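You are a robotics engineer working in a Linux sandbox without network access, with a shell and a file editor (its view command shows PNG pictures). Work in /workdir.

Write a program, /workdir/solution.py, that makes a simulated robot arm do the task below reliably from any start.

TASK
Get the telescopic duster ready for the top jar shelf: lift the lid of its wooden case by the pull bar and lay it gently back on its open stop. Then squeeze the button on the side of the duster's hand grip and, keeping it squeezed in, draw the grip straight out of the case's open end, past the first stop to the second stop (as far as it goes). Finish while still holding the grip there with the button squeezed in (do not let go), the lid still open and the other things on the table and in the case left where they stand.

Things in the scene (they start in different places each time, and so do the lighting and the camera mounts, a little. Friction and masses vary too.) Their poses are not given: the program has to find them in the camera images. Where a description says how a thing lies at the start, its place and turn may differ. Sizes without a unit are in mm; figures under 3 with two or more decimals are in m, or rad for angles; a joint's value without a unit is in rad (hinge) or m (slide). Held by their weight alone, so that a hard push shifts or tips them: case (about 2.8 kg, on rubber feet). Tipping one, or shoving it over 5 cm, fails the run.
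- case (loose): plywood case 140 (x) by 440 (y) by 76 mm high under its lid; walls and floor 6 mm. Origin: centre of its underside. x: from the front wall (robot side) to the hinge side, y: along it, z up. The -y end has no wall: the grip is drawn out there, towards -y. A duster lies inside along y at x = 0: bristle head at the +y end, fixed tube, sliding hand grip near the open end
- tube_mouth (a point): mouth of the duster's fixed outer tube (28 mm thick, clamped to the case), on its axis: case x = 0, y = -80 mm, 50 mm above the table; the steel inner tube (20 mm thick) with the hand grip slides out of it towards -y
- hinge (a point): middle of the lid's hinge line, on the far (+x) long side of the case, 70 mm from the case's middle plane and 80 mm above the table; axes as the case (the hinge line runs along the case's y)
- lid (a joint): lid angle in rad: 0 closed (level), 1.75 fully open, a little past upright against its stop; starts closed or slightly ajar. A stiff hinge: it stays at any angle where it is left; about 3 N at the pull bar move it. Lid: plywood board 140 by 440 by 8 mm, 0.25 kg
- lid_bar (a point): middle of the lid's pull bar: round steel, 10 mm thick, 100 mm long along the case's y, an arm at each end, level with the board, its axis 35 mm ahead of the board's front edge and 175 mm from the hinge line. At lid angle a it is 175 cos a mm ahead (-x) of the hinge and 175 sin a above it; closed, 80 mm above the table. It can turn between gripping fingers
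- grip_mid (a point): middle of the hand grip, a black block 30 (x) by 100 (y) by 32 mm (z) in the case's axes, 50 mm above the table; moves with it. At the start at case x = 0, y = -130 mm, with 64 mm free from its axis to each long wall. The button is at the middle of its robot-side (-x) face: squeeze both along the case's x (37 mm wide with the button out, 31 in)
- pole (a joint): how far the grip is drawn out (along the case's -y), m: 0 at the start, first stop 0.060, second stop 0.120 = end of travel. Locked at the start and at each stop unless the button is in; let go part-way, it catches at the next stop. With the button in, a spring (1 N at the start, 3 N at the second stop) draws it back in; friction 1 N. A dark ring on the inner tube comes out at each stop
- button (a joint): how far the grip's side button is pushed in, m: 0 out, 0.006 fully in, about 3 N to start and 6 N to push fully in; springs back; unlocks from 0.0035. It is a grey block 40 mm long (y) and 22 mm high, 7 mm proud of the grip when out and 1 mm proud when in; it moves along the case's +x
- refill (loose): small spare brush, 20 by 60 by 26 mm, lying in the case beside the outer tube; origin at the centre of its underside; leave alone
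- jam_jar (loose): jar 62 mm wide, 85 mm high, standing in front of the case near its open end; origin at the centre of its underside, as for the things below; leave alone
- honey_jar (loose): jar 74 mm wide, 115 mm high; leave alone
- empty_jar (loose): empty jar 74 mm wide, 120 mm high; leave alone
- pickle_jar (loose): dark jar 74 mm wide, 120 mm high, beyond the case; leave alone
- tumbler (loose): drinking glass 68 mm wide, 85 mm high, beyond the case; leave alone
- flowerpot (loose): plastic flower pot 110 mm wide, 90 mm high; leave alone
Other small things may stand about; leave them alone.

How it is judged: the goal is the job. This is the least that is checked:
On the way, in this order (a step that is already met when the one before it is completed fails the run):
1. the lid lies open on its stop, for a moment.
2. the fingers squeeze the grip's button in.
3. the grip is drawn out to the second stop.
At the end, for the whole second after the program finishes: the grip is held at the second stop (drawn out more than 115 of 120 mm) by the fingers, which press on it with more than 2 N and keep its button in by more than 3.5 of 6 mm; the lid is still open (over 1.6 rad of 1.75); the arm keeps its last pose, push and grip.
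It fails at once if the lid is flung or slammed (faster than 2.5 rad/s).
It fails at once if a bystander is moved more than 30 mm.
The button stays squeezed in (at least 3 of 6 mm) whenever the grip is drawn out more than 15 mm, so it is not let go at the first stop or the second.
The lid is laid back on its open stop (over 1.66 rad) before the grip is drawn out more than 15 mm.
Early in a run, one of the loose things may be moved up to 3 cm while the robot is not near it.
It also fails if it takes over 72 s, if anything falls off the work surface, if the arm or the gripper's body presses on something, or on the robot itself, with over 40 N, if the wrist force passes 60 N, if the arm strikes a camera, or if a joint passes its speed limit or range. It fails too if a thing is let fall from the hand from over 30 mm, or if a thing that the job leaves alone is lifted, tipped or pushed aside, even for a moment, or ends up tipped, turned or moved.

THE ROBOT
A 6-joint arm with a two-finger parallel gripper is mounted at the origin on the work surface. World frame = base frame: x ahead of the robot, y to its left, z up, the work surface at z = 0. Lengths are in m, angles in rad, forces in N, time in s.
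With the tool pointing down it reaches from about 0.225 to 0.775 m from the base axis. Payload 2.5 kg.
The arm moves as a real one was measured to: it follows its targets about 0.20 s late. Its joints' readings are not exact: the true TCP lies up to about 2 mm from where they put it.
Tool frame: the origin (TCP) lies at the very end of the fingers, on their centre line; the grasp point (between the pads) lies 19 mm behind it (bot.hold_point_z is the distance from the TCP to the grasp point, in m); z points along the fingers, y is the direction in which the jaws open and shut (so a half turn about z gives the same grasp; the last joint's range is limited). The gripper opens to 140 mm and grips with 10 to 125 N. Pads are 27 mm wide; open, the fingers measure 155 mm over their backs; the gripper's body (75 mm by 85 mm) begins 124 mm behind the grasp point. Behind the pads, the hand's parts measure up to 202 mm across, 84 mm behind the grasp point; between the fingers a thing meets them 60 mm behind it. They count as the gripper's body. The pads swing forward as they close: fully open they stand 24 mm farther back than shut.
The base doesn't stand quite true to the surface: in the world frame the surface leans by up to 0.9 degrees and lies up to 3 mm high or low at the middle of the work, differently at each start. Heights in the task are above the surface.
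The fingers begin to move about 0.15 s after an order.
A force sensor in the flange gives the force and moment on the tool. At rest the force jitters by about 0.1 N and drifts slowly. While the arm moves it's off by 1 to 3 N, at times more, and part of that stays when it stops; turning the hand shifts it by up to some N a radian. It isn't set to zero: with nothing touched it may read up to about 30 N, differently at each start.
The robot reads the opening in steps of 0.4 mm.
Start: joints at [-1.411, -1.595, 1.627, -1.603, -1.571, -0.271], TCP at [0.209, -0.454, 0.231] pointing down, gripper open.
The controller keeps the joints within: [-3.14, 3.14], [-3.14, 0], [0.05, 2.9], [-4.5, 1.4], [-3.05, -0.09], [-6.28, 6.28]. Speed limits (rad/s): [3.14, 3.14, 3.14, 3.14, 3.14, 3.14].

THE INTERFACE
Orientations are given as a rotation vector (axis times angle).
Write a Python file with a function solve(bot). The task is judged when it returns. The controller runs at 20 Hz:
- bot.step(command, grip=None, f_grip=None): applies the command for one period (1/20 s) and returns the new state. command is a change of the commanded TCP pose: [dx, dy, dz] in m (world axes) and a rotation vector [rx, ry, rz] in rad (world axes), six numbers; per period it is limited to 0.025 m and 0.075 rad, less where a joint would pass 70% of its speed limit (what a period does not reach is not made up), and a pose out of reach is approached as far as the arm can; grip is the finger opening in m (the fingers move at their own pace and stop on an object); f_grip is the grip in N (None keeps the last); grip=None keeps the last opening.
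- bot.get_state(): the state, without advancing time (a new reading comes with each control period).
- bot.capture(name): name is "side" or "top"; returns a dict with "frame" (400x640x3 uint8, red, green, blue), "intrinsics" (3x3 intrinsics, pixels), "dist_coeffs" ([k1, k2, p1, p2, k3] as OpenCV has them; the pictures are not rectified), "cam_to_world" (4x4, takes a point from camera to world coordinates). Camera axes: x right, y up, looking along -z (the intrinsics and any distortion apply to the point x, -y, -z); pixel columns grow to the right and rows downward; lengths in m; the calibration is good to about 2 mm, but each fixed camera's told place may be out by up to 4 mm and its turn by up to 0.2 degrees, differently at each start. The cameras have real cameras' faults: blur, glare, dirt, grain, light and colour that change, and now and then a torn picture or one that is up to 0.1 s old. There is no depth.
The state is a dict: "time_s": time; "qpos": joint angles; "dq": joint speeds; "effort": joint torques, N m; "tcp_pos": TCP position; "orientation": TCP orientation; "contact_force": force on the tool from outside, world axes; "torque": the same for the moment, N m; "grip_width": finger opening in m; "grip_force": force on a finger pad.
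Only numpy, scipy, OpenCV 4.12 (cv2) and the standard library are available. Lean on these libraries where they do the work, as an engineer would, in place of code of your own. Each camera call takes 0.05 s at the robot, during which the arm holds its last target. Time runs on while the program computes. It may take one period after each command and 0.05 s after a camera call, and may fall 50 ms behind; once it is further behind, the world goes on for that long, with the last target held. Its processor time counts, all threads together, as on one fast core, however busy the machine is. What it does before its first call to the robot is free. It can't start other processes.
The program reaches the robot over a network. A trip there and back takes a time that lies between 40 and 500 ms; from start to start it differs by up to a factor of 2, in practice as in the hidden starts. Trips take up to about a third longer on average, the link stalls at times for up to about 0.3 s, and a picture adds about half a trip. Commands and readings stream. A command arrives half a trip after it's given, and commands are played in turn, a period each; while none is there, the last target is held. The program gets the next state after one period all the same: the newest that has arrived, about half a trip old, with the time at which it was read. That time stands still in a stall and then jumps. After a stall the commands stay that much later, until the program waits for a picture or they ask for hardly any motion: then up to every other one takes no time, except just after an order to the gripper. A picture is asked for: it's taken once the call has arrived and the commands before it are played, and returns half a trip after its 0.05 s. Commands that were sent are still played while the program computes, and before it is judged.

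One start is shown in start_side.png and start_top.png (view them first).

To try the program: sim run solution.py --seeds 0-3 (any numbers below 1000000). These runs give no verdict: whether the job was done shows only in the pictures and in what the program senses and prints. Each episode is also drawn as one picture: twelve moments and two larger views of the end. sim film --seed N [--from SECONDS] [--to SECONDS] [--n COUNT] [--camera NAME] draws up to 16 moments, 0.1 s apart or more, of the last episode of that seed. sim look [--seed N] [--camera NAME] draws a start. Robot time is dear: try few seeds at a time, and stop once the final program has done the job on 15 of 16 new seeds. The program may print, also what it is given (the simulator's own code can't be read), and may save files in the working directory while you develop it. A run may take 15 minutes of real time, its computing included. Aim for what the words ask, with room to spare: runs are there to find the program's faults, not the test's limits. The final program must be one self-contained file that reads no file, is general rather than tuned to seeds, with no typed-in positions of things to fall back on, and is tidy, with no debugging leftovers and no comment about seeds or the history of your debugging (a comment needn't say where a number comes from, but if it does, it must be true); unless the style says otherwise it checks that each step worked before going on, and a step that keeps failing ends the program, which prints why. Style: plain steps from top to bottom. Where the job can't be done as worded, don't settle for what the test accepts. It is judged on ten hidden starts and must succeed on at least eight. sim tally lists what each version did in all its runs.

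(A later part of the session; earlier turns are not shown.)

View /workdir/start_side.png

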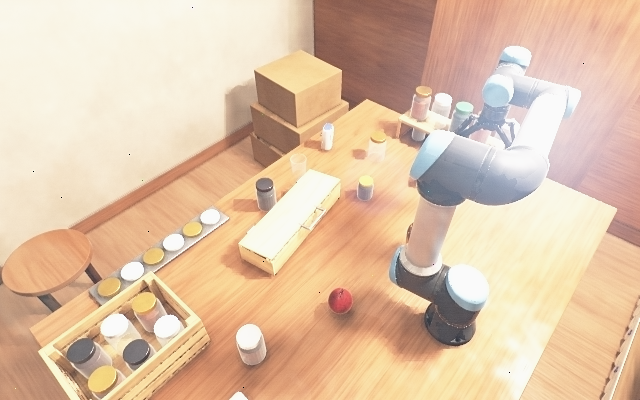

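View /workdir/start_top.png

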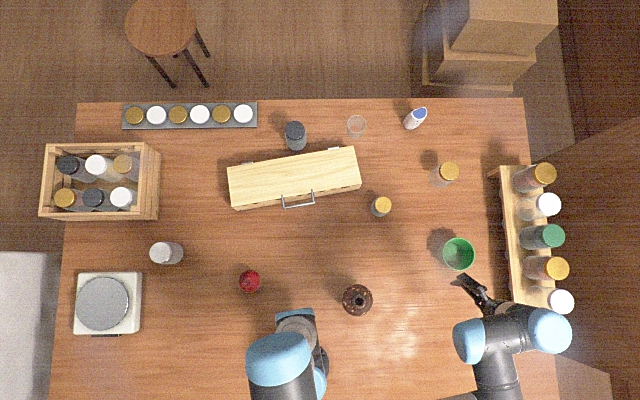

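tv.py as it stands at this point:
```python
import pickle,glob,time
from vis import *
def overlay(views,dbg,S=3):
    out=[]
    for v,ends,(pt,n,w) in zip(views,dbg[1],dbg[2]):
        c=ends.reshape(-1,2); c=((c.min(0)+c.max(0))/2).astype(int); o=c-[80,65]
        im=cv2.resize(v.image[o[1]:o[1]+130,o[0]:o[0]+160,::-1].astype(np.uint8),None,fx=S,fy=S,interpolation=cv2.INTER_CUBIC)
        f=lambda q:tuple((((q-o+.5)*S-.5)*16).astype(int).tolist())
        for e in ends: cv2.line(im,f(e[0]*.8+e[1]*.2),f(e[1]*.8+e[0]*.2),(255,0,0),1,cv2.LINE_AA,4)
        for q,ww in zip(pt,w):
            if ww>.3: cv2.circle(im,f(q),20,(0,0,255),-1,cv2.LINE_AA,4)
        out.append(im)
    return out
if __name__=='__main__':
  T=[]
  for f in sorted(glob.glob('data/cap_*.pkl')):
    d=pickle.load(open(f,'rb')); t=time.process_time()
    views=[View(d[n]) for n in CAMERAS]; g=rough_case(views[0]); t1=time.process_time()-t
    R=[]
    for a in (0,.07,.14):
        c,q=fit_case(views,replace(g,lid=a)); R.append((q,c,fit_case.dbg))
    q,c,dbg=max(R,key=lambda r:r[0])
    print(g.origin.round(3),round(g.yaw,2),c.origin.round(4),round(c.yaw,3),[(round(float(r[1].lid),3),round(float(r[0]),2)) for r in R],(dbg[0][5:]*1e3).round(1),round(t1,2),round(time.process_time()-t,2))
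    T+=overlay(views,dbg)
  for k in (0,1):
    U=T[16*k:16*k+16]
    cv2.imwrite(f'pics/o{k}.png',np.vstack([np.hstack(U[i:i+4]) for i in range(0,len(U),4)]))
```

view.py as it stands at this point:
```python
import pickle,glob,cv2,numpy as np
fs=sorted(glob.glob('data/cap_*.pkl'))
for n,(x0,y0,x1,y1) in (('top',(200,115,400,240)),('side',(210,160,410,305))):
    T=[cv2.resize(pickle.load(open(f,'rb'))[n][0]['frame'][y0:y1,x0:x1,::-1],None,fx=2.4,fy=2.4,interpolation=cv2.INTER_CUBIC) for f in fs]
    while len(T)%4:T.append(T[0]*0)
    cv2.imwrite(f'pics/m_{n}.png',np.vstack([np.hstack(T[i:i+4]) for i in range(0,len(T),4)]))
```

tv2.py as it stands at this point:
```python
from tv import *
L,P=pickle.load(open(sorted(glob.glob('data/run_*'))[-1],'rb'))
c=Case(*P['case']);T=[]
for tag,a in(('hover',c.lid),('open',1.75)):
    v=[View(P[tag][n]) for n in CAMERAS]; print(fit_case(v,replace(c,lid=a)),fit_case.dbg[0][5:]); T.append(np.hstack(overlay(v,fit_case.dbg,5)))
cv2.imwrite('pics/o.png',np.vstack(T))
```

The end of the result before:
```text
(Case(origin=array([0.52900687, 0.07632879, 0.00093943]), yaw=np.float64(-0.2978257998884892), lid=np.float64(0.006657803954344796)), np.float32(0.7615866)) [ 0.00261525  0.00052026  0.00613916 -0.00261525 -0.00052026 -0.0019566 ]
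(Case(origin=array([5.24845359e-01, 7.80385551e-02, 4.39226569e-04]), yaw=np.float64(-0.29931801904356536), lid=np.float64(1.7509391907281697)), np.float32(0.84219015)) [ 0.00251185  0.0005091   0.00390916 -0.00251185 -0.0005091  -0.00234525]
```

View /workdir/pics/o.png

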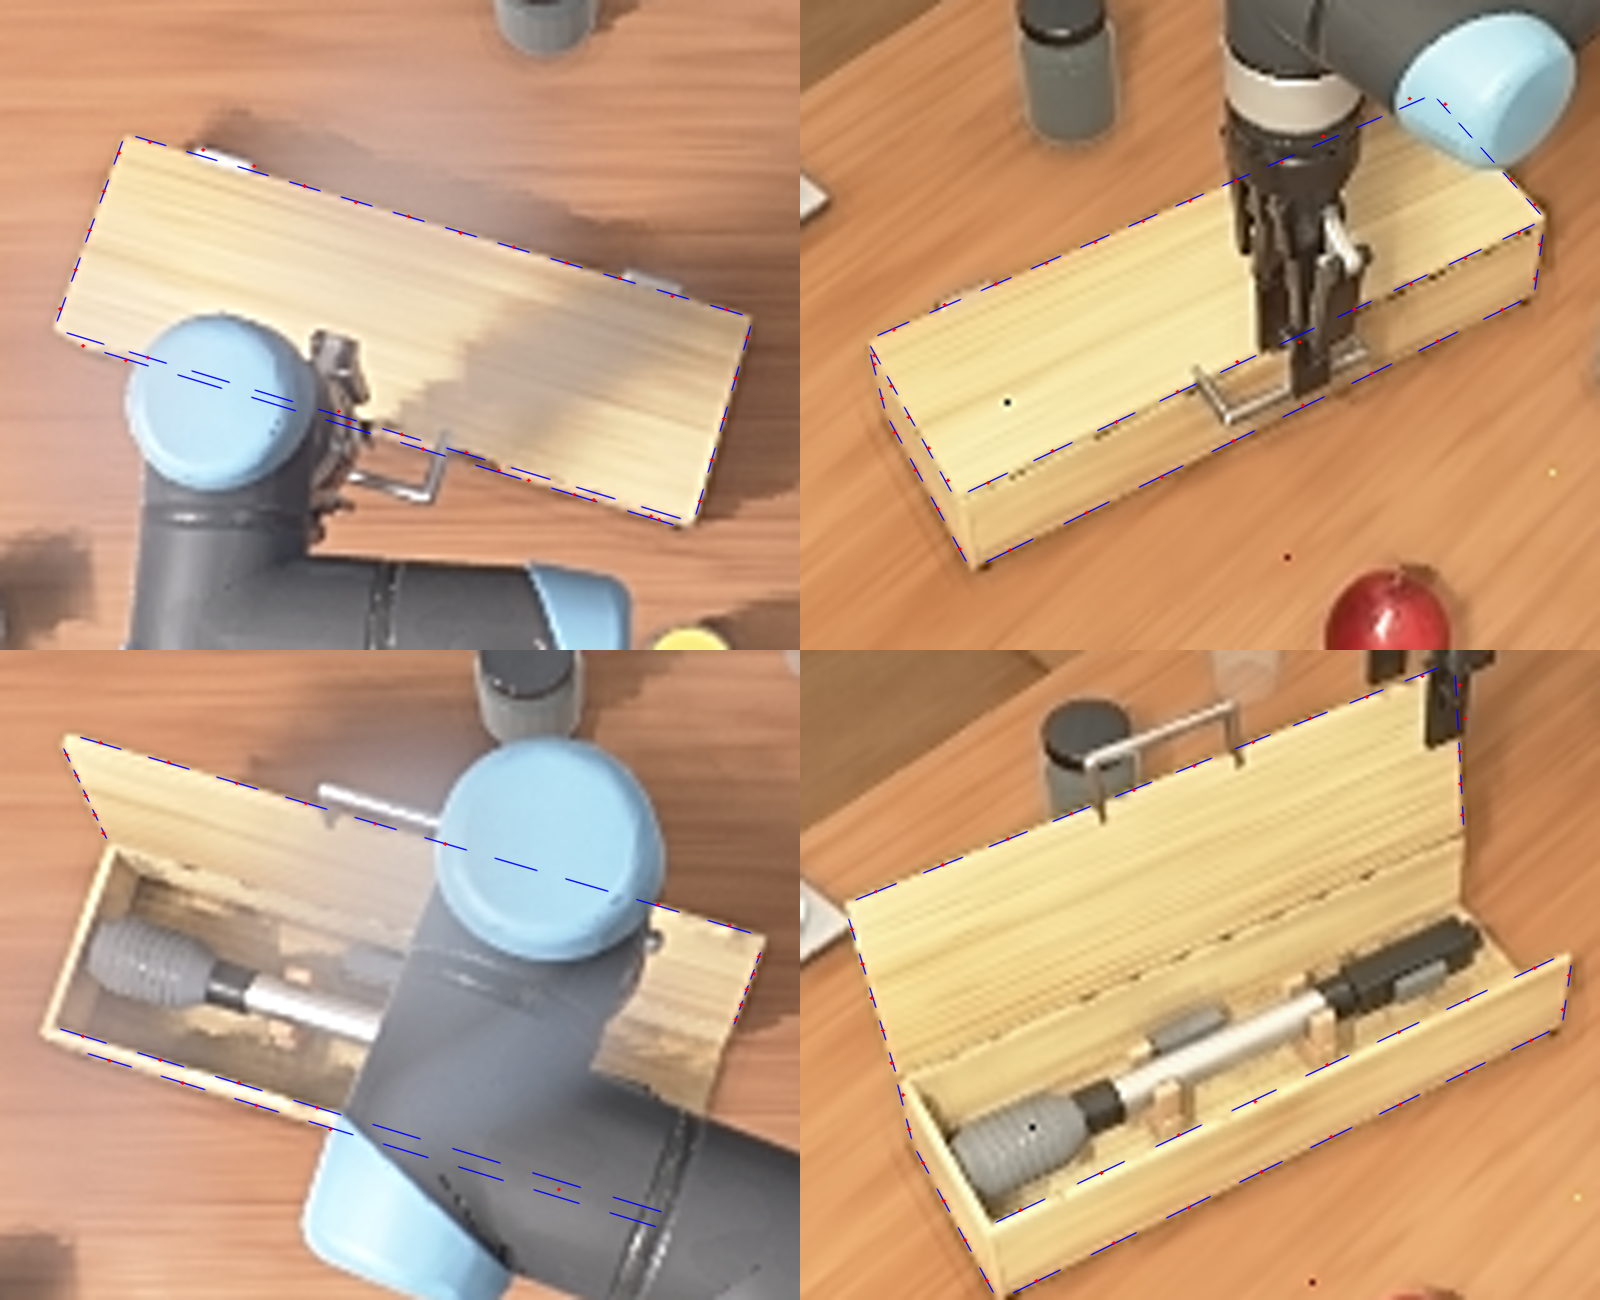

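```bash
cd /workdir; cat > tv3.py <<'E'
from tv import *
T=[]
for f in sorted(glob.glob('data/cap_*.pkl')):
    d=pickle.load(open(f,'rb'))
    views=[View(d[n]) for n in CAMERAS]; g=rough_case(views[0]);R=[]
    for a in (.03,.11,.19):
        c,q=fit_case(views,replace(g,lid=a)); R.append((q,c,fit_case.dbg))
    q,c,dbg=max(R,key=lambda r:r[0])
    for v,sh in zip(views,dbg[0][5:].reshape(2,3)):
        A=c.lid+np.linspace(.2,-.2,201);Y=np.linspace(.08,-.08,220)
        if v is views[1]: P=np.array([lid_point(a,.175) for a in A])
        else: P=np.array([lid_point(c.lid,.175+r) for r in np.linspace(-.035,.035,201)])
        P=P[:,None]+Y[:,None]*[0,1,0]
        im=v.sample(v.project(c.to_world(P)+sh)).clip(0,255).astype(np.uint8)[...,::-1].copy()
        im[100,::6]=(0,0,255); cv2.putText(im,'%.3f'%c.lid,(5,195),0,.5,(255,0,0)); T.append(im)
cv2.imwrite('pics/o.png',np.vstack([np.hstack((T+[T[0]*0]*2)[i:i+6]) for i in range(0,30,6)]))
E
python3 tv3.py
```

View /workdir/pics/o.png

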